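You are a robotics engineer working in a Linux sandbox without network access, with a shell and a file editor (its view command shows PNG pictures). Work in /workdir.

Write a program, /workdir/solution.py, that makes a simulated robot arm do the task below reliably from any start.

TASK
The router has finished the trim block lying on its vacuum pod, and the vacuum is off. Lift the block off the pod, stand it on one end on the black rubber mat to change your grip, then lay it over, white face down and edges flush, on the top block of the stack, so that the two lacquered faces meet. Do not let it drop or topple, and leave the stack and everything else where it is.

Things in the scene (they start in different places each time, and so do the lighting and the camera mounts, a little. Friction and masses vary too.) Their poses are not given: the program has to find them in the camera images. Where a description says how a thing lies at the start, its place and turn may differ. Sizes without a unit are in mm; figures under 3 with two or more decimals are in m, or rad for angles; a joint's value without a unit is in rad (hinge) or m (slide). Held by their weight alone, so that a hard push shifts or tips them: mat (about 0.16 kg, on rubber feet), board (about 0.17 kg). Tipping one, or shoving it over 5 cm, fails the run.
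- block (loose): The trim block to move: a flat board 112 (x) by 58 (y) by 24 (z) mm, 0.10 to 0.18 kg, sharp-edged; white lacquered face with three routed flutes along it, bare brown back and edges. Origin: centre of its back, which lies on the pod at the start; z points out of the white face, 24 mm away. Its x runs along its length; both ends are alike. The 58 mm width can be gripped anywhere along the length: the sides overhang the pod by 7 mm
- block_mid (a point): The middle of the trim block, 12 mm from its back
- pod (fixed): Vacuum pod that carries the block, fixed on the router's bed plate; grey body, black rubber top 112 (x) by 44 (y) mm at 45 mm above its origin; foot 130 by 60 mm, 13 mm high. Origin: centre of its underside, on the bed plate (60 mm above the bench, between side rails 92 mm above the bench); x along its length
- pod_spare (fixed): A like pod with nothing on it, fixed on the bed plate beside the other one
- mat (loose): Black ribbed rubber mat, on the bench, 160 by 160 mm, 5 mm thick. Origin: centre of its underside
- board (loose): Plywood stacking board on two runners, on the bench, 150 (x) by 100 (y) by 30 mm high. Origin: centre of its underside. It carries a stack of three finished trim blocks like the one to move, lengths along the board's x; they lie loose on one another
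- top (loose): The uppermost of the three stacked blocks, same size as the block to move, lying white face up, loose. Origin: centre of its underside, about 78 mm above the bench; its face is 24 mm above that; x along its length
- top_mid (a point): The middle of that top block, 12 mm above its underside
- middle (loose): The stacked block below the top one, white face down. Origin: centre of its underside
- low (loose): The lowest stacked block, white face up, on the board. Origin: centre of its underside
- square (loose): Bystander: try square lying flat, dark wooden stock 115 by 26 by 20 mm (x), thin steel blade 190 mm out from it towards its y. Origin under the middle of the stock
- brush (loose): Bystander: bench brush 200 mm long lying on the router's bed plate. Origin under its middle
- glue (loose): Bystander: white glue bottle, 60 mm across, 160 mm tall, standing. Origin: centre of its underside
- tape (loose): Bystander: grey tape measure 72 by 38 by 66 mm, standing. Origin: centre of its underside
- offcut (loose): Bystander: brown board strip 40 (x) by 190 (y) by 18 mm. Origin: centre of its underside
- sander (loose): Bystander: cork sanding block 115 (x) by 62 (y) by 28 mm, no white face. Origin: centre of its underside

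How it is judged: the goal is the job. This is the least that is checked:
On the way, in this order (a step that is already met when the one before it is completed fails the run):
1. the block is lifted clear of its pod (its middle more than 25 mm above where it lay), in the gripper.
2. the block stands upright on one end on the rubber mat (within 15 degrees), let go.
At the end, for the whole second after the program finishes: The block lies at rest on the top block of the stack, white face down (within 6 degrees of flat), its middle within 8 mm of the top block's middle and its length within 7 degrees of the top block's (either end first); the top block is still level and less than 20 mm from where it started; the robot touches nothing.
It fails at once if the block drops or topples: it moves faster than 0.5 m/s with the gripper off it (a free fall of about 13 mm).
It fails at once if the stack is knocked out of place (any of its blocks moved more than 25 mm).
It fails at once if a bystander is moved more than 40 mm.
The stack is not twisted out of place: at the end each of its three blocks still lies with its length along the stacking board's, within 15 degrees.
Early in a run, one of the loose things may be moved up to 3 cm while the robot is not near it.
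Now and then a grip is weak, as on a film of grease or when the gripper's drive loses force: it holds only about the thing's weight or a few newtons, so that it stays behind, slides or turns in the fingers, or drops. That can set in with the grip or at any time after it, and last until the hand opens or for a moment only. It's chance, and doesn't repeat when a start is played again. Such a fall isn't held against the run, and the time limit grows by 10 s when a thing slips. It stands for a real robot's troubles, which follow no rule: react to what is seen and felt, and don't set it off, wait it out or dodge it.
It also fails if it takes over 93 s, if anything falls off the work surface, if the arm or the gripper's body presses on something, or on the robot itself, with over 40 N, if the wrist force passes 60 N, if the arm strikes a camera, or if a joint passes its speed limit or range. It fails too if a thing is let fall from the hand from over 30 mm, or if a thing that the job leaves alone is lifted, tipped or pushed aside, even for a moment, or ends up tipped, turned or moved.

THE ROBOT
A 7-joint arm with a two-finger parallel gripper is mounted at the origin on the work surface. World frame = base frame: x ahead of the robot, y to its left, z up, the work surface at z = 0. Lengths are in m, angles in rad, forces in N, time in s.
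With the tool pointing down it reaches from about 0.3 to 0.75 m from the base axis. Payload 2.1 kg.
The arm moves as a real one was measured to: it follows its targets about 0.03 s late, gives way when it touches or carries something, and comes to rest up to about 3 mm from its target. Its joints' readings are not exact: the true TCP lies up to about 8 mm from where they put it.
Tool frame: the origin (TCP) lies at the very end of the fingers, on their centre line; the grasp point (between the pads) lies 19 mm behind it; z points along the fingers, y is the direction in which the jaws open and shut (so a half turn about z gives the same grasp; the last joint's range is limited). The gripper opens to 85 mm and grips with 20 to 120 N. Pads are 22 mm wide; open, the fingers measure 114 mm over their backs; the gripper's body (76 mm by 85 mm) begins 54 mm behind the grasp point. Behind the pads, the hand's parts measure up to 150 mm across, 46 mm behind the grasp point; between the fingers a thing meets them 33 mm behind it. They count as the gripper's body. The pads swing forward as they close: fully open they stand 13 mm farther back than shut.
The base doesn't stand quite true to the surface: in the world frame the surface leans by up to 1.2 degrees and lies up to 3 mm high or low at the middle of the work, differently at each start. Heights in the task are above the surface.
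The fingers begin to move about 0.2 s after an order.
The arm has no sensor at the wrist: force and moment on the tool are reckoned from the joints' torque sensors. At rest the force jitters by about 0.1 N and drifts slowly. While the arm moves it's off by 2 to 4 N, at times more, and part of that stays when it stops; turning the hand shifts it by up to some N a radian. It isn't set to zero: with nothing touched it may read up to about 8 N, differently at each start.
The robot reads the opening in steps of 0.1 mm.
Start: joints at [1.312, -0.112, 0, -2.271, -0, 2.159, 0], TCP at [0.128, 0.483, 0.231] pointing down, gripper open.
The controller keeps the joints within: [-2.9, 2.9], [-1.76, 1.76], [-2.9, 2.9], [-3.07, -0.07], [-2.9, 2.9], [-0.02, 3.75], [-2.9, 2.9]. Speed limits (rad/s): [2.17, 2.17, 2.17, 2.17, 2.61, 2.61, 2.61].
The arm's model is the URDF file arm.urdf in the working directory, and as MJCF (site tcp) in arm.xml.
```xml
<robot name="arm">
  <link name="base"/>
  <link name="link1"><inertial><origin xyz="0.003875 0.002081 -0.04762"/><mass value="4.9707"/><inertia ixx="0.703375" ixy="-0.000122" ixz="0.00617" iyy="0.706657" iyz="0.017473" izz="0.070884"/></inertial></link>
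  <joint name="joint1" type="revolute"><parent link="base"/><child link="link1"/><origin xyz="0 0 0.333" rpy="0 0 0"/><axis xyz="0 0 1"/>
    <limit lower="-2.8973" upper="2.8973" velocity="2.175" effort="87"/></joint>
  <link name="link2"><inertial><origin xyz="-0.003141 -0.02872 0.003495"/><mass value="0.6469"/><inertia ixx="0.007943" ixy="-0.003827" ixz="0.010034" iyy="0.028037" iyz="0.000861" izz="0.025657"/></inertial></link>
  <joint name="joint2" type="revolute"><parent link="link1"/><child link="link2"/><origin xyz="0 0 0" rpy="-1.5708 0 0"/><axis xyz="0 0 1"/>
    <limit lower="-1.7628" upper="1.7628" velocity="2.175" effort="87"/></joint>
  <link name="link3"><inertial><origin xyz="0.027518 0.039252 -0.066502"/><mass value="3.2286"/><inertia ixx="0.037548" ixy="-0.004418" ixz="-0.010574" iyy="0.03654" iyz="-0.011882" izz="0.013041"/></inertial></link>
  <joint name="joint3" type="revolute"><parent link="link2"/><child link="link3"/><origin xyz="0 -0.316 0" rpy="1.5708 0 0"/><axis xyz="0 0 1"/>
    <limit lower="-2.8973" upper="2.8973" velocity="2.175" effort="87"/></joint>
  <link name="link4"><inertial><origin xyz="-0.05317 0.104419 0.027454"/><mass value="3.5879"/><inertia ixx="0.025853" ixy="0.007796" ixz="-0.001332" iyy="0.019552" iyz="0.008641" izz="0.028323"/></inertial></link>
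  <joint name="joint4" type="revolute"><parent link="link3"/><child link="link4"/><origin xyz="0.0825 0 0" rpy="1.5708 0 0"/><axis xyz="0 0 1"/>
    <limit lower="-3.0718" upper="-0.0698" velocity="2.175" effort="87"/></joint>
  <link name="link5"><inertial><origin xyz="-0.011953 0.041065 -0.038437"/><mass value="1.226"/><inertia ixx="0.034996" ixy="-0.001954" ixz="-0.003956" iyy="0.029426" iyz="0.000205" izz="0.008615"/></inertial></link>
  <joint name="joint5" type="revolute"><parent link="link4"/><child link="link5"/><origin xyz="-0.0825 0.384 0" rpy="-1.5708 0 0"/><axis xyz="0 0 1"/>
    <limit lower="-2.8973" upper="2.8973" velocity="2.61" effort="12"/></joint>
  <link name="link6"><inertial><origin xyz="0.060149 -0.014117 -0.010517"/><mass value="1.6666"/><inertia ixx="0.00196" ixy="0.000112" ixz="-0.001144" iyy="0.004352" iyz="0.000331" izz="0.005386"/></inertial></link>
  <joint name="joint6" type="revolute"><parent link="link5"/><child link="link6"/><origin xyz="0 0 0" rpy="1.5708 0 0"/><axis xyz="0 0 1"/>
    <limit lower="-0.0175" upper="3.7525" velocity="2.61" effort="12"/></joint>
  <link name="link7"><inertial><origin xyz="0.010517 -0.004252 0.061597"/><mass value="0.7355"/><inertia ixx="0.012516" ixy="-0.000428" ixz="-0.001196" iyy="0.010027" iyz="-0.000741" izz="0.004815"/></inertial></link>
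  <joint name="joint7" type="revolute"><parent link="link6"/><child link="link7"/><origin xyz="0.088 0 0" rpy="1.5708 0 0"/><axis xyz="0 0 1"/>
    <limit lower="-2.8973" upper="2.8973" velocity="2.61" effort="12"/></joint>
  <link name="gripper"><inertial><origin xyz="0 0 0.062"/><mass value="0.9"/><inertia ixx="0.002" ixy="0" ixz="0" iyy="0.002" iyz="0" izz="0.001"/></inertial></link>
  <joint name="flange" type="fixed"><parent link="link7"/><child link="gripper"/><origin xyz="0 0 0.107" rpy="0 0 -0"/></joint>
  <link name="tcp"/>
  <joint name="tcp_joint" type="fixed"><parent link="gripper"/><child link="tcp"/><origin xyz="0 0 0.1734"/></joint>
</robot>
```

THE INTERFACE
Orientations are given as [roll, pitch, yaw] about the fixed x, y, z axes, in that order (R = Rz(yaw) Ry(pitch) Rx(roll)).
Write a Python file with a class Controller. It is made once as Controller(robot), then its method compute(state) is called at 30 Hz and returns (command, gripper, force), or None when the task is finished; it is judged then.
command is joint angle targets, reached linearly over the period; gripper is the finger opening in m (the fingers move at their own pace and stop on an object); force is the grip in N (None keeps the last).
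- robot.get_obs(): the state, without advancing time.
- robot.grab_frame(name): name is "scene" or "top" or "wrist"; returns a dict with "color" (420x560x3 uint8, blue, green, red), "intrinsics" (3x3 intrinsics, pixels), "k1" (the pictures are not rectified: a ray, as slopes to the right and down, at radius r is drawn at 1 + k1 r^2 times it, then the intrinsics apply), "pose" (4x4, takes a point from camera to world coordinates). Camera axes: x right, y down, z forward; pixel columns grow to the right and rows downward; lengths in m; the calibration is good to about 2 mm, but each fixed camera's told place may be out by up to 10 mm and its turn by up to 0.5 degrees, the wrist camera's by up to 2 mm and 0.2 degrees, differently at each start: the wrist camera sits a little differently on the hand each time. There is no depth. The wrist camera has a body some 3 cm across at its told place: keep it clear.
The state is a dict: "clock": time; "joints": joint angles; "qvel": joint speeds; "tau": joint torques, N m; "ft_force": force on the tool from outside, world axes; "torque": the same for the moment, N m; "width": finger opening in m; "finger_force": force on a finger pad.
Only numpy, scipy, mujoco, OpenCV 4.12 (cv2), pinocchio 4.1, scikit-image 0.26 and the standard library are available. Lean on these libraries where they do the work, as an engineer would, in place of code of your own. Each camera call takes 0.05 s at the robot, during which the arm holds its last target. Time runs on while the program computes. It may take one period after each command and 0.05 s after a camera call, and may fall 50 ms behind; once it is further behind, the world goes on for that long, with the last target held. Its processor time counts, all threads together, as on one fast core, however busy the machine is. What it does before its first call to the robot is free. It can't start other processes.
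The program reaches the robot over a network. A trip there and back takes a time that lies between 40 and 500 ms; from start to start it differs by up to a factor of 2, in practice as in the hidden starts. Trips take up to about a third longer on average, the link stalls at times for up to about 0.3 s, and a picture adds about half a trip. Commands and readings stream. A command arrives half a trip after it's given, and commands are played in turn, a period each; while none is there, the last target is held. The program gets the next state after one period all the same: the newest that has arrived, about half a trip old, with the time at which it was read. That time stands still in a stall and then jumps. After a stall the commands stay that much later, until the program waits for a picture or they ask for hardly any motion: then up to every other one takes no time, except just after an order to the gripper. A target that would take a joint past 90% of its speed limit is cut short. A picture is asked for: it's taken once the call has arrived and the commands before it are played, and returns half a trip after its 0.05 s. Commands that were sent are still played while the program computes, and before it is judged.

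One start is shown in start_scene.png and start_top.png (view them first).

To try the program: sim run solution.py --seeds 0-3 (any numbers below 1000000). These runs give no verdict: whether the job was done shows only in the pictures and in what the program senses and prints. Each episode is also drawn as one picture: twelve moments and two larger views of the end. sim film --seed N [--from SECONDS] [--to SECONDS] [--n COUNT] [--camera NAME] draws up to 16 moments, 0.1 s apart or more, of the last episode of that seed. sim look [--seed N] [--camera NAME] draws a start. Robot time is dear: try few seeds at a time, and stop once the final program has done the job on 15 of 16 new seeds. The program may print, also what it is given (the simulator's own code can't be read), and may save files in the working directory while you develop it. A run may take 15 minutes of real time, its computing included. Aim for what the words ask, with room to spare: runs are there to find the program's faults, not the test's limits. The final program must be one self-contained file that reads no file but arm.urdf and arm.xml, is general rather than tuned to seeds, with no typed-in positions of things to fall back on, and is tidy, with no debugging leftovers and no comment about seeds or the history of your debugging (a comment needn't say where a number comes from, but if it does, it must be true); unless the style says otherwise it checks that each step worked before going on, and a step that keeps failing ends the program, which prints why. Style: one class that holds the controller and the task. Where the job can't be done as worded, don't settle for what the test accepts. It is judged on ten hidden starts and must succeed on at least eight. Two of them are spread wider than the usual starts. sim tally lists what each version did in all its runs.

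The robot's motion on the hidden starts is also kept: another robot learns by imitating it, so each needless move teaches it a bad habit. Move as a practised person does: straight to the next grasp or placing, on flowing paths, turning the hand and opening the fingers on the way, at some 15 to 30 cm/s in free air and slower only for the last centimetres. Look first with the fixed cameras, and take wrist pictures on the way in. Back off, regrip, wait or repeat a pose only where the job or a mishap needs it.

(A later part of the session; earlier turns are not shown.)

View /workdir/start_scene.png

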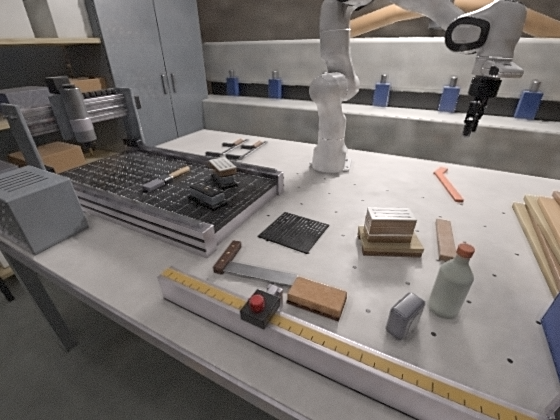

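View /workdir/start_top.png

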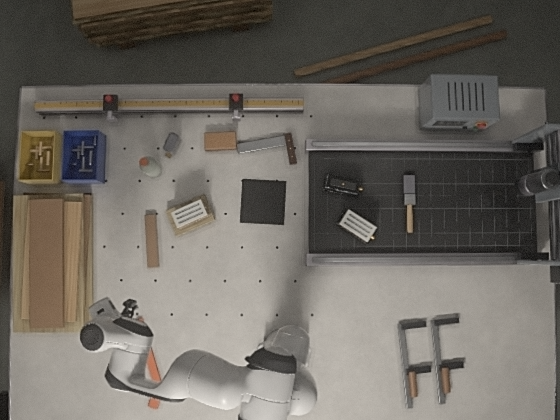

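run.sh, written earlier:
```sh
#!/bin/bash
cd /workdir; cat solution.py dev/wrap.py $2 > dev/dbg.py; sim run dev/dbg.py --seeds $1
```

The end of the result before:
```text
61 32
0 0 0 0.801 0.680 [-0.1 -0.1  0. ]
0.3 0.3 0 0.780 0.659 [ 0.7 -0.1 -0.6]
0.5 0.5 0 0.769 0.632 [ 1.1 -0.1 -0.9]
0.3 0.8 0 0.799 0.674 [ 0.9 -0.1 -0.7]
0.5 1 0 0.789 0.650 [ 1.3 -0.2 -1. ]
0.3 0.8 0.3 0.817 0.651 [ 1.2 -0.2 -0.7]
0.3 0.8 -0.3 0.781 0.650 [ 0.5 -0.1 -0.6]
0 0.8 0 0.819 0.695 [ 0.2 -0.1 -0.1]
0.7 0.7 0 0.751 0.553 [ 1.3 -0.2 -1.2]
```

```bash
cd /workdir; PYTHONPATH=dev python - <<'E'
from ed import *
rep("rows.append((point, face, out, 1, ANY))","rows.append((point - CREASE_INSET * (face + out), face, out, 1, ANY))")
rep("LACQUER = 0.002\n","LACQUER = 0.002  # thickness of the white layer\nCREASE_INSET = 0.0008  # the line between two brown faces shows a little inside the corner\n")
between("def locate_widening","class Controller",'''def locate_widening(view, model, searches, pivot=None, screens=()):
    """The best pose from searches (guess, ranges), or None if all fit poorly.

    The second search is skipped only after a sure fit, and later ones after a good fit.
    """
    best, best_quality = None, FAIR_FIT
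    for count, (guess, ranges) in enumerate(searches):
        seen, quality = locate(view, model, guess, ranges, pivot, screens)
        if quality > best_quality + 0.03:
            best, best_quality = seen, quality
        in_range = np.abs(seen - guess)[:3, 3].max() < ranges[:3].max()
        if in_range and best_quality > (GOOD_FIT if count else SURE_FIT):
            break
    return best


''')
rep("[(block, near), (block, wide), (turned_over, near)], enough=SURE_FIT)","[(block, near), (turned_over, near), (block, wide)])")
rep("0.8, 0.65, 0.45","0.8, 0.65, 0.42")
rep("best, best_quality = None, FAIR_FIT + 0.1","best, best_quality = None, 0.55")
save()
E
cat > dev/inj.py <<'E'

_C = Controller
class Controller(_C):
    """Lets go at set ticks of given carries: INJ = {carry: (tick, ticks, opening)}."""
    ncarry = 0; t0 = 0
    def carry(s, *a, **k):
        s.ncarry += 1; s.t0 = 0
        return super().carry(*a, **k)
    def compute(s, st):
        out = super().compute(st); s.t0 += 1
        if out is not None and s.ncarry in INJ:
            a, n, w = INJ[s.ncarry]
            if a <= s.t0 < a + n: out = (out[0], w, out[2])
        return out
E
(cat dev/inj.py; echo "INJ={1:(14,7,.07)}") > dev/i1.py; dev/run.sh 8 dev/i1.py | cut -c1-150
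(cat dev/inj.py; echo "INJ={2:(22,7,.07)}") > dev/i1.py; dev/run.sh 9-10 dev/i1.py | cut -c1-150
```

```text
seed 8: ran (81.23 s, 13.55 s of it while the program computed)
  peaks (forces smoothed over 0.04 s; joint_speed as a share of its limit): {'wrist_N': 29.52, 'joint_speed': 0.65}
  printed:
    log 8f6190
    0.00 approach
       slow 0.39 in approach
       fit block q=0.98 d=[8.3 7.8 0.4] r=[ 0.6 -0.1  1.1] at [ 584.3 -213.2  117.4] 97ms
    5.25 grip
       resurvey [0. 0.] [0. 0.] [0. 0.] bias [8.3 7.8 0. ]
    6.70 carry
       WEAK True 7.73 0.0 w=0.0600
    The block has slipped out of the hand.
    8.33 search
       WEAK False 8.33 0.0 w=0.0117
       fit block q=0.20 d=[ 19.2 -25.7   0.4] r=[0.  0.1 6.6] at [557.8 -69.6  14.9] 84ms
       fit block q=0.18 d=[ 6.  23.8  1.6] r=[ -0.1  -0.  -20.7] at [544.7 -20.1  33.1] 100ms
       fit block q=0.21 d=[ 19.8 -23.5  -0.8] r=[ 0.2 -0.  -2. ] at [558.4 -67.3  13.7] 60ms
       fit block q=0.19 d=[ 2.3 32.8  1. ] r=[-0.   0.  14.8] at [540.9 -11.   32.5] 112ms
       fit block q=0.35 d=[-19.7  28.6  -0.4] r=[ 0.4  0.8 14. ] at [519.  -15.2  58.1] 108ms
       fit block q=0.37 d=[-0.1  0.1 -0.2] r=[-0.2 -0.  -0.2] at [518.8 -15.1  57.9] 56ms
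       fit block q=0.25 d=[ 6.7 19.4  0.8] r=[-0.2  1.3 16.7] at [545.3 -24.4  59.3] 124ms
       fit block q=0.22 d=[17.2  8.1  7.4] r=[ 0.2 -0.3  0. ] at [555.8 -35.7  79.4] 92ms
       fit block q=0.16 d=[ 1.8 -0.4  1.1] r=[ 0.  -0.   4.5] at [540.4 -44.2  90.1] 128ms
       fit block q=0.26 d=[25.1 16.3  1.7] r=[ -0.3   0.1 -18.7] at [563.8 -27.6  73.7] 56ms
       fit block q=0.21 d=[ 5.1 19.7 -3.4] r=[-0.2  0.1 15.7] at [543.8 -24.1  85.6] 112ms
       fit block q=0.24 d=[19.3 15.9 22.5] r=[-10.8   9.5  -5. ] at [557.9 -27.9  86.5] 272ms
       fit block q=0.34 d=[24.2  6.8 -4.3] r=[ 1.7 -9.8 13. ] at [562.8 -37.   30.2] 264ms
       fit block q=0.34 d=[ 0.3  0.2 -0.5] r=[ 1.4 -0.3  0.3] at [563.2 -36.8  29.7] 48ms
       fit block q=0.25 d=[  5.9 -17.2   6. ] r=[ 13.7 -22.1 -20.7] at [544.5 -61.1  70. ] 204ms
       fit block q=0.49 d=[  4.  -16.4   3.9] r=[ -9.7  53.3 -11.2] at [542.6 -60.2  82. ] 184ms
       fit block q=0.52 d=[-0.9 -0.8  1. ] r=[-3.5  0.8  0. ] at [541.7 -61.   83. ] 36ms
       fit block q=0.47 d=[  8.4 -12.2  19.4] r=[ 20.9  52.9 -26.7] at [547.  -56.   70.9] 184ms
       fit block q=0.48 d=[ 0.  -0.1  0.2] r=[ 0.1  0.4 -0.1] at [547.  -56.1  71.1] 36ms
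       fit block q=0.34 d=[  9.7 -15.7  -2.3] r=[-12.2  23.   -0.6] at [548.3 -59.6  75.8] 196ms
       fit block q=0.39 d=[ 0.1 -0.8 -3.9] r=[-13.6  10.8  -3.6] at [548.5 -60.4  71.9] 40ms
       fit block q=0.52 d=[  0.5 -23.5  11.9] r=[-17.2  40.2 -17.2] at [539.1 -67.3  75.9] 136ms
       fit block q=0.53 d=[-1.2 -1.3 -0.5] r=[-2.5  2.1  0.1] at [537.9 -68.6  75.4] 40ms
       fit block q=0.27 d=[ 7.2 -5.6 -0.9] r=[ -1.   10.9 -28. ] at [545.9 -49.4  33.6] 136ms
       fit block q=0.51 d=[  3.4 -18.8   5.6] r=[ 13.2 -39.7 -15.6] at [542.  -62.7  69.6] 172ms
       fit block q=0.51 d=[-0.8 -1.1  0.6] r=[ 2.2 -1.1 -0.1] at [541.2 -63.8  70.2] 52ms
       fit block q=0.33 d=[20.7  1.2 -6.8] r=[  1.2 -32.1 -13.8] at [559.4 -42.6  71.2] 276ms
       fit block q=0.35 d=[ 0.1  0.4 -0.8] r=[ 0.5 -0.3 -0.4] at [559.5 -42.3  70.5] 48ms
       fit block q=0.16 d=[-0.7 14.1  2.8] r=[ 8.8 18.  -2. ] at [537.9 -29.7  54.3] 224ms
       fit block q=0.47 d=[  5.2 -17.1  -2.1] r=[  3.9 -61.3  -6.6] at [543.9 -60.9  76. ] 228ms
       fit block q=0.52 d=[-1.7 -2.2 -0.9] r=[ 0.4 -1.   0.1] at [542.1 -63.1  75.1] 36ms
       slow 3.90 in search
       fit block q=0.25 d=[29.   2.6  2.1] r=[ 0.1  0.1 -2. ] at [534.9  80.8  16.6] 95ms
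       fit block q=0.26 d=[ 17.3 -22.1   0.7] r=[-1.1  0.5  4.3] at [523.1  56.1  32.2] 124ms
       fit block q=0.22 d=[28.2 15.7 -1.2] r=[-0.1  0.1 -9.2] at [534.   93.8  13.3] 60ms
       fit block q=0.25 d=[26.1 -5.   2.4] r=[-1.   0.7 -9.7] at [532.   73.1  33.9] 124ms
       fit block q=0.25 d=[ 17.9 -25.2   2.2] r=[ 0.2 -0.1 -2.1] at [523.7  53.   60.7] 128ms
       fit block q=0.39 d=[31.9 11.4 -0.2] r=[-0.6  0.7  6.5] at [537.7  89.6  58.3] 124ms
       fit block q=0.44 d=[0.4 3.7 0.1] r=[-3.8 -0.1  1.7] at [538.2  93.3  58.4] 72ms
       fit block q=0.25 d=[20.6  4.6 -6.4] r=[  5.9  -2.  -15.9] at [526.4  82.8  57.6] 264ms
       fit block q=0.30 d=[14.6 12.2  3.3] r=[ 9.7 -0.7 -2.7] at [520.4  90.3  37.8] 256ms
       fit block q=0.23 d=[1.2 1.  4.2] r=[ 4.2 -3.   0.8] at [521.6  91.3  41.9] 68ms
       fit block q=0.29 d=[29.3  4.2  0.4] r=[ -4.4 -19.   -8.2] at [535.2  82.4  64.4] 252ms
       fit block q=0.21 d=[23.3 -2.2 12.6] r=[ 5.7 -5.4 -9.1] at [529.1  76.   90.6] 236ms
       fit block q=0.22 d=[17.3 17.3 -1.6] r=[ 34.5 -18.1  -1.1] at [523.2  95.5  49.9] 224ms
       fit block q=0.26 d=[16.4  3.4 10.2] r=[ -0.4 -16.6  -8.3] at [522.3  81.6  88.2] 244ms
       fit block q=0.19 d=[23.   0.7 -0.4] r=[-10.3  18.3  -4.2] at [528.9  78.9  63.6] 176ms
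       fit block q=0.17 d=[14.4 14.4  2.7] r=[-1.1  1.2 -2.1] at [520.3  92.6  37.2] 164ms
       fit block q=0.29 d=[ 1.2 -3.7 10.9] r=[-13.7   0.3   0.5] at [507.1  74.5  74.9] 156ms
       fit block q=0.26 d=[20.3  4.6 -5.1] r=[-18.9  12.7  16.1] at [526.2  82.7  72.9] 248ms
       fit block q=0.26 d=[24.6  4.8 10.4] r=[-40.6  19.3   7.4] at [530.5  83.   61.9] 212ms
       fit block q=0.25 d=[18.9 17.2  7.8] r=[-11.    5.3  -6. ] at [524.7  95.3  85.9] 228ms
       slow 3.53 in search
       fit block q=0.50 d=[ 3.6 -5.3 -0.4] r=[ 0.2  0.1 -1.1] at [ 584.8 -214.7  116.6] 95ms
       fit block q=0.54 d=[-0.2 -2.2  3.8] r=[-4.8 -3.9  0.4] at [ 584.5 -216.9  120.4] 72ms
       fit block q=0.48 d=[-25.    6.7   0.4] r=[ 1.4  2.6 -1.1] at [ 556.1 -202.7  134.4] 132ms
       fit block q=0.34 d=[ 0.1 -0.1  1.1] r=[0.6 0.1 0.1] at [ 556.2 -202.7  135.5] 60ms
       fit block q=0.44 d=[ 3.5 -5.3 -0.2] r=[ 0.2  0.  -1.1] at [ 584.7 -214.7  116.8] 64ms
       fit block q=0.45 d=[-0.1  0.   0.3] r=[ 0.7  0.3 -0.1] at [ 584.6 -214.6  117.1] 48ms
       fit block q=0.34 d=[-1.5  1.3 -3.6] r=[-0. -0. -1.] at [ 579.6 -208.1  130.4] 124ms
       fit block q=0.36 d=[-0.5 -0.5 -6.4] r=[ 4.  -2.3 -0.3] at [ 579.2 -208.6  124. ] 60ms
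       fit block q=0.53 d=[-13.2  18.2  -2.7] r=[-0.7 -1.2 -1.5] at [ 567.9 -191.2  158.3] 136ms
       fit block q=0.56 d=[-0.   0.1 -0.3] r=[ 0.  -0.2  0.5] at [ 567.9 -191.1  158.1] 72ms
       fit block q=0.54 d=[ 0.3 -0.9 -6.4] r=[-0.   0.  -0.9] at [ 581.4 -210.3  154.6] 136ms
       fit block q=0.58 d=[ 1.6 -0.8 -2.8] r=[ 2.9  5.3 -0.2] at [ 582.9 -211.1  151.8] 60ms
       fit block q=0.47 d=[  7.2   4.4 -10.1] r=[ 0.3  0.1 -0.7] at [ 588.3 -205.    61.9] 92ms
       fit block q=0.51 d=[-0.  -0.  -1.9] r=[ 0.1  0.3 -0.3] at [ 588.3 -205.1   60. ] 64ms
       fit block q=0.50 d=[-23.6  14.8  -1.6] r=[ 1.3  2.4 -1.1] at [ 557.5 -194.6   87.4] 112ms
       fit block q=0.50 d=[ 0.2  0.4 -0.8] r=[ 1.  -0.3  0.1] at [ 557.7 -194.2   86.6] 60ms
       fit block q=0.53 d=[  7.5 -12.5  -7.2] r=[-0.   0.2 -1. ] at [ 588.6 -221.9   64.8] 72ms
       fit block q=0.52 d=[-0.2 -0.  -1.4] r=[ 0.2  1.3 -0.1] at [ 588.4 -221.9   63.4] 36ms
       fit block q=0.37 d=[-3.8  1.7 -1.9] r=[ 0.  -0.  -1.3] at [ 577.4 -207.7   87.1] 128ms
       fit block q=0.37 d=[ 0.   0.1 -0.6] r=[-0.1  0.1  0.1] at [ 577.4 -207.6   86.4] 68ms
       fit block q=0.39 d=[ 7.1 -6.5  2.5] r=[1.3 0.7 2.6] at [ 588.2 -215.9  169. ] 280ms
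       fit block q=0.43 d=[ 0.1 -0.8 -4.8] r=[-1.6  0.8 -0.3] at [ 588.3 -216.6  164.2] 68ms
       fit block q=0.53 d=[ 11.7   9.8 -21.9] r=[-0.1  0.8 -1.1] at [ 592.8 -199.6  115.1] 280ms
       fit block q=0.54 d=[-0.5 -0.  -0.8] r=[-2.7  3.2  0.3] at [ 592.3 -199.6  114.3] 68ms
       fit block q=0.35 d=[  0.6   2.6 -11.4] r=[3.4 0.1 0.6] at [ 581.7 -206.8  155.1] 276ms
       fit block q=0.35 d=[-0.1 -0.4 -1.9] r=[-0.1 -1.4  1.2] at [ 581.6 -207.2  153.3] 72ms
       fit block q=0.38 d=[3.5 0.3 4.8] r=[-0.2 -2.3 -0.6] at [ 584.6 -209.1  185.4] 252ms
       fit block q=0.40 d=[ 0.7 -0.1 -0.3] r=[-0.3 -0.8 -0.8] at [ 585.3 -209.2  185.1] 68ms
       fit block q=0.43 d=[  0.2   4.2 -11.6] r=[11.5  9.7 -1. ] at [ 581.3 -205.3  142.4] 228ms
       fit block q=0.45 d=[-0.3 -0.7 -1.5] r=[-2.8  2.   0.3] at [ 581.  -205.9  140.9] 52ms
       fit block q=0.38 d=[ 1.  -6.1 10.7] r=[-6.1 -1.  -0.2] at [ 582.2 -215.5  191.3] 252ms
       fit block q=0.29 d=[ 4.8 -1.8  5.1] r=[-1.5 -2.8  4.3] at [ 586.9 -217.3  196.4] 52ms
       fit block q=0.45 d=[ 1.2  0.7 -0.5] r=[ 0.2 -9.5 -1.9] at [ 582.3 -208.7  166. ] 160ms
       fit block q=0.42 d=[-0.1 -0.   0.1] r=[-0.   0.1 -0.2] at [ 582.2 -208.7  166.1] 56ms
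       fit block q=0.47 d=[  5.3  -2.2 -26. ] r=[-10.9   9.1  -2.9] at [ 586.4 -211.6  111. ] 172ms
       fit block q=0.53 d=[ 0.7 -0.6 -3.1] r=[-0.2 -1.5  0.3] at [ 587.1 -212.2  107.9] 56ms
       fit block q=0.43 d=[  0.3  -0.6 -14.8] r=[ -5.3 -10.   -1.1] at [ 581.4 -210.   151.7] 164ms
       fit block q=0.40 d=[ 0.  -0.  -1.3] r=[ 0.3 -0.4  0.1] at [ 581.4 -210.1  150.4] 52ms
       fit block q=0.36 d=[-0.5  2.2 -1.7] r=[0.6 2.9 1.8] at [ 580.7 -207.2  178.8] 240ms
       fit block q=0.39 d=[-2.6  2.8  2.5] r=[ 0.1  5.7 -1.2] at [ 578.1 -204.5  181.3] 72ms
       fit block q=0.41 d=[ 2.8  0.2 -3. ] r=[-4.6 -5.1 -1. ] at [ 583.9 -209.2  151. ] 228ms
       fit block q=0.49 d=[ 0.7  1.2 -3.8] r=[-2.4  0.7  0.1] at [ 584.6 -208.   147.2] 48ms
       fit block q=0.44 d=[-3.1 -9.3  6.1] r=[-1.9  4.8 -0.8] at [ 578.  -218.7  186.6] 256ms
       fit block q=0.42 d=[-0.  -0.1 -0.2] r=[ 2.2  1.3 -0.4] at [ 578.  -218.9  186.4] 68ms
    23.33 approach
       slow 5.55 in approach
       fit block q=0.30 d=[ -3.5 -10.8   4.4] r=[-0.6  1.5 -1.2] at [ 579.4 -221.9  156.2] 48ms
       fit block q=0.32 d=[-13.4   9.1  -4.7] r=[ 0.8 -0.1  1. ] at [ 569.5 -202.1  147.1] 56ms
       fit block q=0.31 d=[ 34.7 -33.1  -3.7] r=[0.5 0.2 1.5] at [ 617.7 -244.2  148.1] 244ms
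    The block is not where it was expected.
    27.98 search
       slow 0.38 in search
       fit block q=0.25 d=[ 27.2 -17.9   1.2] r=[ 0.3 -0.3 11.4] at [565.9 -61.7  15.7] 92ms
       fit block q=0.20 d=[ 5.3 22.   0.1] r=[ -0.1   0.  -20. ] at [543.9 -21.8  31.6] 108ms
       fit block q=0.18 d=[ 19.8 -22.1  -4. ] r=[ 0.2  0.  -1.1] at [558.4 -65.9  10.5] 60ms
       fit block q=0.19 d=[6.8 8.5 0.1] r=[-0.   1.  15.4] at [545.5 -35.4  31.6] 108ms
       fit block q=0.33 d=[-19.5  29.   -0.2] r=[ 0.4  1.  14.2] at [519.2 -14.9  58.3] 104ms
       fit block q=0.33 d=[-0.1  1.1  0.1] r=[0.7 0.1 0.1] at [519.1 -13.7  58.4] 52ms
       fit block q=0.29 d=[ 9.2 26.7  1.9] r=[ -0.3   0.  -14.3] at [547.8 -17.1  60.4] 104ms
       fit block q=0.20 d=[18.   8.1  8. ] r=[ 0.2 -0.4 -1. ] at [556.7 -35.7  80. ] 80ms
       fit block q=0.40 d=[-11.  -14.1   0.1] r=[ -0.   -0.1 -26.9] at [527.7 -57.9  89.1] 112ms
       fit block q=0.46 d=[-0.2  0.2  0.4] r=[-0.9  0.1 -1.5] at [527.5 -57.7  89.5] 48ms
       fit block q=0.29 d=[13.2 -3.7  0.9] r=[ -0.1  -0.  -24.1] at [551.9 -47.6  72.9] 48ms
       fit block q=0.19 d=[ 8.  17.7  1.8] r=[ -0.   -0.  -21.7] at [546.6 -26.1  90.8] 100ms
       fit block q=0.25 d=[20.  16.3 20.5] r=[-11.2  12.4  -5.4] at [558.7 -27.5  84.6] 263ms
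       fit block q=0.31 d=[24.5  6.6 -4. ] r=[ 2.8 -7.6 13.6] at [563.2 -37.2  30.5] 292ms
       fit block q=0.31 d=[ 0.2  0.  -0.1] r=[ 0.5 -0.5  0.1] at [563.4 -37.1  30.5] 68ms
       fit block q=0.26 d=[  7.3 -15.3   6.1] r=[ 13.3 -22.6 -20.2] at [545.9 -59.1  70.1] 212ms
       fit block q=0.45 d=[  5.9 -14.1   3.4] r=[ -9.4  54.1 -10.9] at [544.5 -57.9  81.5] 224ms
       fit block q=0.50 d=[-1.8 -2.3  0.8] r=[-1.2  0.3 -0.2] at [542.7 -60.2  82.3] 48ms
       fit block q=0.48 d=[10.9 -9.7 12. ] r=[ 20.7  56.8 -27.1] at [549.6 -53.5  63.5] 192ms
       fit block q=0.51 d=[-1.  -1.2  3.9] r=[ 0.1  1.9 -0.5] at [548.5 -54.7  67.4] 40ms
       fit block q=0.35 d=[  8.6 -18.3 -11.7] r=[-13.5  26.2  -1. ] at [547.3 -62.1  66.3] 204ms
       fit block q=0.34 d=[-0.2 -0.3 -1.4] r=[-0.   0.4  0.2] at [547.1 -62.4  65. ] 44ms
       fit block q=0.52 d=[  0.3 -23.7  13.1] r=[-16.5  40.8 -16.9] at [538.9 -67.5  77.1] 152ms
       fit block q=0.56 d=[-3.2 -4.   2.9] r=[-1.1  4.4 -0. ] at [535.7 -71.5  80. ] 44ms
       fit block q=0.29 d=[17.  -0.3 18.5] r=[-25.1 -12.1 -22.6] at [555.6 -44.2  53. ] 168ms
       fit block q=0.54 d=[ -0.1 -22.5  11.1] r=[ 12.4 -45.1 -14.1] at [538.5 -66.3  75.1] 156ms
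       fit block q=0.57 d=[-4.  -5.3  1.9] r=[ 2.1 -2.6 -0.1] at [534.5 -71.5  77. ] 48ms
       fit block q=0.33 d=[21.4  9.4 -0.4] r=[  4.  -30.7  -9.9] at [560.1 -34.4  77.7] 224ms
       fit block q=0.32 d=[ 0.4  0.4 -0.6] r=[ 0.4 -0.5 -0. ] at [560.4 -34.   77.1] 56ms
       fit block q=0.19 d=[ 2.6 15.1  3.7] r=[ 1.4  3.4 15. ] at [541.3 -28.8  55.2] 204ms
       fit block q=0.49 d=[  6.5 -15.2   5.3] r=[  0.7 -52.   -5.3] at [545.1 -59.1  83.4] 196ms
       fit block q=0.51 d=[-1.3 -2.2  0. ] r=[-0.4 -2.2  0.2] at [543.8 -61.3  83.4] 48ms
    35.78 approach
       slow 4.08 in approach
       fit block q=0.60 d=[-4.7 -3.8 -7.5] r=[-0.4  0.2 -2.1] at [529.7 -75.3  69.5] 52ms
       fit block q=0.34 d=[-6.8 -1.9 -4.6] r=[-0.1  0.1 -0.8] at [527.6 -73.4  72.4] 60ms
       fit block q=0.65 d=[-7.3 -6.7 -7.5] r=[-1.2  0.3 -2.7] at [527.1 -78.2  69.5] 120ms
    39.33 grip
       slow 0.25 in grip
    41.08 release q=[0.39, 0.56, -0.16, -2.01, -0.91, 1.96, 0.25] gap=17
    The grip did not take.
    41.86 approach
       fit block q=0.52 d=[ 18.4 -13.9  -0.5] r=[ 1.  -0.7 -2.9] at [545.6 -92.1  69. ] 40ms
       fit block q=0.39 d=[ 15.2 -11.1   2.7] r=[ 0.9 -0.9 -3.7] at [542.4 -89.3  72.2] 55ms
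       fit block q=0.80 d=[ 23.6 -19.2  -6.9] r=[ 0.5 -0.4 -4.9] at [550.7 -97.4  62.6] 136ms
    42.77 grip
       slow 0.25 in grip
    44.19 carry
       fit block q=0.70 d=[0.  2.1 0.6] r=[-1.7  0.4  0. ] at [612.5  52.  118.2] 48ms
       fit block q=0.74 d=[0.  3.  0.4] r=[-6.7  1.1  0.1] at [612.5  53.  117.9] 56ms
       fit mat q=0.94 d=[10.8  4.  -1. ] r=[ 0.4 -0.  -0.3] at [598.1  51.8   1.5] 64ms
    47.01 put_down
    47.01 descend
       fit block q=0.72 d=[ 0.1  0.2 -1.1] r=[ 4.1 -1.  -0.1] at [611.3  51.4  62. ] 28ms
       fit block q=0.73 d=[0.1 0.7 0.1] r=[ 0.1 -0.4 -0. ] at [611.3  51.9  63.1] 32ms
       fit block q=0.66 d=[0.2 0.6 1.3] r=[ 0.2 -0.1  0. ] at [612.   55.6  62.9] 40ms
       fit block q=0.68 d=[0.2 1.2 1.3] r=[-4.1  0.4  0.1] at [612.1  56.1  62.9] 40ms
    50.13 release q=[0.5, 0.83, -0.2, -1.44, -0.52, 1.71, 2.37] gap=36
    50.74 approach
       fit block q=0.48 d=[ 4.6 -1.1 -0.4] r=[-0.2  0.1 -2. ] at [616.6  54.5  62.5] 52ms
       fit block q=0.31 d=[ 2.3 -4.8 -1.9] r=[0.  0.  1.2] at [614.3  50.8  61. ] 64ms
       fit block q=0.46 d=[ 2.  -4.8 -4.3] r=[-0.8  0.3 -2.3] at [614.   50.8  58.6] 164ms
    54.73 grip
       slow 0.31 in grip
    56.58 release q=[0.49, 0.92, -0.19, -1.32, -0.53, 1.64, -0.74] gap=31
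    The grip did not take.
    57.41 approach
       fit block q=0.39 d=[ 4.3 14.  -0.6] r=[ 0.9 -0.3  0.9] at [620.9  68.5  61.9] 52ms
       fit block q=0.30 d=[ 1.5  9.  -0.9] r=[ 1.8 -0.1  1.1] at [618.1  63.5  61.6] 60ms
       fit block q=0.44 d=[23.4 12.6  0.5] r=[0.5 0.2 9.6] at [640.1  67.1  63. ] 160ms
    The block is not where it was expected.
    58.33 search
       slow 0.31 in search
       fit block q=0.29 d=[ 28.9   8.8 -13.5] r=[ -0.3   0.4 -13.2] at [546.7  50.3   1. ] 76ms
       fit block q=0.28 d=[  5.1 -16.8   0.7] r=[0.  0.  3.8] at [522.9  24.7  32.2] 132ms
       fit block q=0.24 d=[-10.6 -30.1   1. ] r=[-0.   0.   3.8] at [507.2  11.4  15.5] 68ms
       fit block q=0.41 d=[22.9 -1.   1.7] r=[-0.  -0.   3.8] at [540.7  40.5  33.2] 120ms
       fit block q=0.41 d=[ 0.  -0.1  0.2] r=[-0.4 -0.   0. ] at [540.7  40.4  33.4] 60ms
       fit block q=0.48 d=[21.5  8.  -2.5] r=[-0.  -0.8  3.9] at [539.3  49.5  56. ] 128ms
       fit block q=0.53 d=[-0.4  2.2  0. ] r=[-5.2 -0.6 -0.3] at [538.8  51.7  56.1] 52ms
       fit block q=0.46 d=[23.9 15.8 -5.3] r=[-0.1 -2.3  4.4] at [541.7  57.3  53.2] 144ms
       fit block q=0.47 d=[ 0.1 -0.2 -1.3] r=[-0.2 -0.1 -0.1] at [541.8  57.2  51.9] 68ms
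       fit block q=0.30 d=[ 20.9 -12.9  10.1] r=[16.8 23.1  0.9] at [538.7  28.6  74.1] 320ms
       fit block q=0.17 d=[14.4  1.3  6.1] r=[-3.4 10.8  3.5] at [532.1  42.8  40.6] 315ms
       fit block q=0.26 d=[19.7  9.4 -6.6] r=[-13.2  23.9   4.3] at [537.5  50.9  57.5] 296ms
       fit block q=0.32 d=[  4.2 -10.3   1.1] r=[-1.9 -4.3  3.3] at [521.9  31.2  79.2] 296ms
       fit block q=0.32 d=[ 0.  -0.1 -0. ] r=[0. 0. 0.] at [522.   31.2  79.2] 64ms
       fit block q=0.28 d=[ -3.4 -11.8   1.1] r=[-1.5 14.5  3.8] at [514.3  29.7  52.6] 228ms
       fit block q=0.27 d=[ 2.5 -5.3  4.2] r=[-1.2 -3.   3.7] at [520.3  36.2  82.3] 232ms
       fit block q=0.27 d=[ 23.6 -15.3   2.2] r=[ 13.1   9.5 -11.5] at [541.4  26.2  66.2] 164ms
       fit block q=0.28 d=[-15.1 -23.1  15.4] r=[-13.3  18.6   1. ] at [502.7  18.4  49.9] 124ms
       fit block q=0.38 d=[-16.5 -20.8   9.8] r=[  0.6  19.2 -10.7] at [501.3  20.7  73.8] 180ms
       fit block q=0.41 d=[-0.1  0.2  0.6] r=[ 0.   0.3 -0.2] at [501.2  20.9  74.4] 52ms
       fit block q=0.41 d=[20.6 -0.9 11. ] r=[-9.9 -2.1  4.1] at [538.4  40.6  89.1] 288ms
       fit block q=0.48 d=[ 2.9  3.6 -2. ] r=[ 3.9 -1.  -0.2] at [541.3  44.2  87.1] 72ms
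       fit block q=0.37 d=[20.2 12.4  7.8] r=[-0.2 -0.5  3.8] at [538.   53.9  59.3] 240ms
       fit block q=0.43 d=[ 3.6 -0.7  1.4] r=[ 1.5 -1.7 -0. ] at [541.6  53.1  60.7] 68ms
       fit block q=0.43 d=[ 22.6 -12.9   0.8] r=[12.1  0.1  3.6] at [540.4  28.6  78.9] 248ms
       fit block q=0.51 d=[ 3.3  2.  -1.2] r=[-5.7 -2.3 -0. ] at [543.6  30.6  77.7] 64ms
       slow 4.17 in search
       fit block q=0.38 d=[12.5  3.9 -3.4] r=[ 0.3  0.1 -5. ] at [630.1  57.5  11.1] 104ms
       fit block q=0.38 d=[ 0.2 -0.2 -0.1] r=[ 3.2 -1.2 -0.4] at [630.3  57.3  11. ] 68ms
       fit block q=0.40 d=[ 7.2 13.   0. ] r=[-0.   0.  -4.6] at [624.8  66.7  31.5] 128ms
       fit block q=0.58 d=[-5.   1.3  1.2] r=[ 2.3 10.5 -0.1] at [619.8  68.   32.7] 68ms
       fit block q=0.43 d=[13.1  5.1  1.5] r=[ 0.  -0.1 -4.6] at [630.7  58.8  16. ] 72ms
       fit block q=0.45 d=[-0.1 -0.1 -1.1] r=[ 2.  -1.2 -0.1] at [630.6  58.7  14.8] 52ms
       fit block q=0.42 d=[ 5.3 13.6  0.1] r=[-0.   0.  -4.6] at [622.9  67.3  31.6] 136ms
       fit block q=0.60 d=[-2.   0.5  0.9] r=[-4.4 -9.2  0.5] at [620.9  67.7  32.5] 64ms
       fit block q=0.86 d=[-0.7 -1.6  3.8] r=[ 0.  -0.  -4.5] at [616.9  52.   62.3] 148ms
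       fit block q=0.86 d=[ 0.1 -0.   0.3] r=[ 0.  -0.1 -0. ] at [617.   52.   62.7] 68ms
       fit block q=0.86 d=[-2.6 -1.   3.7] r=[ 0.  -0.  -4.5] at [615.   52.6  62.2] 140ms
       fit block q=0.85 d=[0.  0.  0.3] r=[ 0.  0. -0.] at [615.   52.6  62.5] 68ms
    68.58 approach
       slow 1.17 in approach
       fit block q=0.95 d=[-9.2  1.2 -1.9] r=[-0.   0.6 -0.4] at [607.8  53.2  60.8] 32ms
    71.30 grip
    72.72 carry
       fit block q=0.80 d=[ 1.6  0.5 -3. ] r=[0.7 0.2 0.1] at [528.2 222.6 166.9] 44ms
       fit block q=0.86 d=[ 1.8 -4.1  1.3] r=[-0.   0.1 -0.9] at [529.1 220.7  91.3] 60ms
    75.81 put_down
    75.81 descend
       fit block q=0.71 d=[ 0.2  0.2 -0.8] r=[-0.8 -0.2 -0.2] at [529.3 221.2 115.4] 48ms
       fit block q=0.71 d=[ 0.4 -0.2  0.6] r=[ 0.4 -0.1 -0.4] at [529.5 220.9 116.8] 48ms
    77.90 release q=[0.07, 0.32, 0.09, -2.13, 0.88, 2.23, -2.21] gap=17
       fit block q=0.83 d=[ 0.5 -0.  -0.3] r=[ 0.8  0.2 -0.1] at [529.8 221.2 115.1] 44ms
    The block lies face down on the stack.
seed 8 drawn, picture: /workdir/pics/film_12_8.png
1 run
seed 9: ran (32.26 s, 1.03 s of it while the program computed)
  peaks (forces smoothed over 0.04 s; joint_speed as a share of its limit): {'wrist_N': 8.96, 'joint_speed': 0.64}
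  printed:
    log fce86d
    0.00 approach
       slow 0.39 in approach
       fit block q=0.99 d=[-5.5 -2.9  2. ] r=[0.4 0.4 1.6] at [ 441.5 -205.9  119. ] 99ms
    4.46 grip
       resurvey [0. 0.] [-3.  3.] [0. 0.] bias [-5.5 -2.9  0. ]
    5.85 carry
       fit block q=0.94 d=[ 0.2  0.  -1.3] r=[-0.9 -0.  -0.1] at [597.   47.4 114.2] 40ms
       fit mat q=0.97 d=[19.  -0.8 -1.4] r=[-0.5 -0.1 -0.2] at [616.4  48.2   1.1] 40ms
    8.21 put_down
    8.21 descend
       fit block q=0.90 d=[-0.  -0.2  0.1] r=[0.1 0.  0. ] at [596.5  49.1  60.8] 56ms
    10.11 release q=[-0.3, 0.55, 0.15, -1.92, 0.78, 2.16, -2.29] gap=37
    10.71 approach
       fit block q=0.90 d=[-1.4  8.5  0.4] r=[-0.8  0.2  0.7] at [595.1  57.6  61.2] 56ms
    12.92 grip
    13.98 carry
       WEAK True 15.21 0.0 w=0.0630
    The block has slipped out of the hand.
    15.78 search
       WEAK False 15.78 0.0 w=0.0130
       fit block q=0.44 d=[ 0.7  3.2 -3.8] r=[ 0.3  0.2 -0.1] at [590.7 201.6  10.7] 108ms
       fit block q=0.44 d=[-0.1 -0.  -0.2] r=[1.1 1.  0. ] at [590.6 201.6  10.5] 64ms
       fit block q=0.38 d=[16.8 -1.1 -1.4] r=[-0.   0.2 -0.4] at [606.8 197.3  30.1] 148ms
       fit block q=0.40 d=[-0.1 -0.  -0.3] r=[-0.2  0.2  0.2] at [606.7 197.3  29.8] 56ms
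       fit block q=0.80 d=[ 0.8  3.2 -3.9] r=[ 0.3  0.1 -0.1] at [590.8 201.6  10.6] 76ms
       fit block q=0.82 d=[-0.1 -0.  -0. ] r=[ 1.1  0.6 -0. ] at [590.7 201.6  10.6] 52ms
       fit block q=0.41 d=[-12.   -6.5  -4.6] r=[ 0.  -0.  -1.7] at [578.  192.   26.9] 128ms
       fit block q=0.42 d=[-0.2  0.  -0.9] r=[-0.1  0.  -0.1] at [577.8 192.   26. ] 52ms
       fit block q=0.46 d=[-8.3  9.   0.4] r=[-0.1 -0.1  0. ] at [581.7 207.4  58.9] 140ms
       fit block q=0.46 d=[-0.1  0.   0. ] r=[0.1 0.1 0. ] at [581.6 207.4  58.9] 68ms
       fit block q=0.39 d=[ 9.4 -4.5  0.3] r=[ 0.1  0.1 -0.3] at [599.4 193.9  58.8] 140ms
       fit block q=0.39 d=[-0.1  0.  -0. ] r=[0.  0.1 0. ] at [599.4 194.   58.7] 68ms
    21.43 approach
       slow 1.15 in approach
       fit block q=0.81 d=[ 1.6 -4.5 -1.7] r=[-1.9 -0.5 -0.8] at [592.3 197.1   8.9] 52ms
    23.77 grip
    25.08 carry
       fit block q=0.77 d=[ 1.2 -1.7  1.7] r=[-0.8 -0.8  0.1] at [597.  387.  167.7] 48ms
       fit block q=0.77 d=[ 1.6 -1.9  1.8] r=[-0.7 -1.2 -0.1] at [597.4 386.8 167.9] 48ms
       fit block q=0.81 d=[ 4.6 -2.  -0.9] r=[-0.1 -0.   0.9] at [599.1 389.   89.1] 64ms
    27.22 put_down
    27.22 descend
       fit block q=0.75 d=[ 0.2 -0.1  0.7] r=[ 0.2 -0.  -0. ] at [598.9 388.6 112.8] 36ms
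       fit block q=0.75 d=[ 0.3 -0.1  0.7] r=[ 0.2 -0.2 -0.2] at [599.  388.6 112.8] 36ms
    29.19 release q=[0.18, 0.81, 0.24, -1.39, 0.59, 1.99, -2.01] gap=10
       fit block q=0.73 d=[ 0.7  0.5 -0.3] r=[ 0.3 -0.1 -0.4] at [599.6 389.1 112.5] 48ms
       fit block q=0.74 d=[ 0.8  0.6 -0.3] r=[ 0.3 -0.1 -0.4] at [599.6 389.2 112.5] 80ms
    The block lies face down on the stack.
seed 10: ran (31.95 s, 1.07 s of it while the program computed)
  peaks (forces smoothed over 0.04 s; joint_speed as a share of its limit): {'wrist_N': 7.6, 'joint_speed': 0.64}
  printed:
    log bdb57b
    0.00 approach
       slow 0.48 in approach
       fit block q=1.00 d=[  9.  -12.1  -2.1] r=[1.1 0.1 0. ] at [ 570.  -239.1  114.9] 96ms
    4.52 grip
       resurvey [0. 0.] [0. 0.] [0. 0.] bias [  9.  -12.1  -0. ]
    6.06 carry
       fit block q=1.00 d=[ 2.2  0.  -2.2] r=[-0.8  0.1 -0.1] at [470.5 -22.1 114.5] 60ms
       fit mat q=1.00 d=[  8.  -22.    1.1] r=[-0.2  0.  -1.4] at [476.1 -69.1   3.6] 64ms
    8.26 put_down
    8.26 descend
       fit block q=1.00 d=[-0.  -0.2  0.1] r=[0.2 0.1 0. ] at [468.6 -32.6  63.4] 52ms
    10.13 release q=[-0.37, 0.31, 0.01, -2.28, 0.8, 2.12, -2.53] gap=42
    10.64 approach
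       fit block q=0.89 d=[-1.8  6.  -0.6] r=[ 0.3 -0.   0.8] at [466.8 -26.6  62.8] 52ms
    12.88 grip
    14.02 carry
       WEAK True 15.22 0.0 w=0.0619
    The block has slipped out of the hand.
    15.80 search
       WEAK False 15.80 0.0 w=0.0117
       fit block q=0.44 d=[2.7 4.3 0.4] r=[0.3 0.4 2. ] at [525.  164.7  14.9] 108ms
       fit block q=0.44 d=[-0.6 -0.3  0.4] r=[-1.2  2.7 -0.2] at [524.4 164.5  15.4] 64ms
       fit block q=0.39 d=[12.9 13.7 -0.1] r=[-0.1  0.1  2.3] at [535.1 174.1  31.4] 152ms
       fit block q=0.39 d=[-0.1 -0.  -0. ] r=[0.1 0.2 0.1] at [535.1 174.1  31.3] 48ms
       fit block q=0.94 d=[2.5 4.2 1. ] r=[-0.1  0.2  1.8] at [524.8 164.7  15.5] 72ms
       fit block q=0.92 d=[-0.3 -0.2  0.1] r=[-1.   1.9 -0. ] at [524.5 164.5  15.6] 48ms
       fit block q=0.40 d=[-13.7   5.8   2.1] r=[ 0.  -0.1  2.5] at [508.6 166.3  33.6] 132ms
       fit block q=0.40 d=[0.1 0.1 0.4] r=[ 0.1 -0.1  0.1] at [508.7 166.4  34. ] 64ms
       fit block q=0.46 d=[-7.5  9.   0.4] r=[-0.1 -0.1  2.8] at [514.8 169.4  58.9] 148ms
       fit block q=0.46 d=[-0.  0.  0.] r=[0. 0. 0.] at [514.8 169.4  58.9] 76ms
       fit block q=0.44 d=[ 4.8 12.9  0.4] r=[-0.1  0.1  2.2] at [527.1 173.4  58.9] 136ms
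       fit block q=0.44 d=[-0. -0. -0.] r=[-0.  0.  0.] at [527.  173.3  58.9] 68ms
    21.08 approach
       slow 1.17 in approach
       fit block q=0.93 d=[-1.9 -1.9 -1.3] r=[ 0.8 -1.2  0.5] at [522.6 162.6  14.3] 48ms
    23.83 grip
    25.02 carry
       fit block q=0.73 d=[2.  0.9 1. ] r=[ 0.3 -0.4  0.3] at [551.9 304.  169. ] 48ms
       fit block q=0.73 d=[1.8 0.9 0.9] r=[ 0.4 -0.6  0.4] at [551.7 304.  168.9] 56ms
       fit block q=0.78 d=[1.1 7.7 4.3] r=[-0.1  0.  -1.5] at [550.1 311.6  94.3] 68ms
       fit block q=0.76 d=[1.  7.9 4.2] r=[-0.  -0.1 -1.5] at [550.  311.7  94.2] 180ms
    27.12 put_down
    27.12 descend
       slow 0.38 in descend
       fit block q=0.71 d=[-0.2  0.6 -0.5] r=[ 0.2 -0.1  0.1] at [549.8 312.8 118.8] 44ms
       fit block q=0.73 d=[ 0.   1.3 -0.7] r=[ 0.4 -0.5 -0.4] at [550.  313.5 118.5] 48ms
    29.15 release q=[0.13, 0.51, 0.18, -1.85, 0.74, 2.13, -2.12] gap=16
       fit block q=0.92 d=[ 1.3  0.1 -0.3] r=[ 0.3 -0.1 -0.6] at [551.1 312.9 118.4] 48ms
    The block lies face down on the stack.
seed 9 drawn, picture: /workdir/pics/film_14_9.png
seed 10 drawn, picture: /workdir/pics/film_14_10.png
2 run
```

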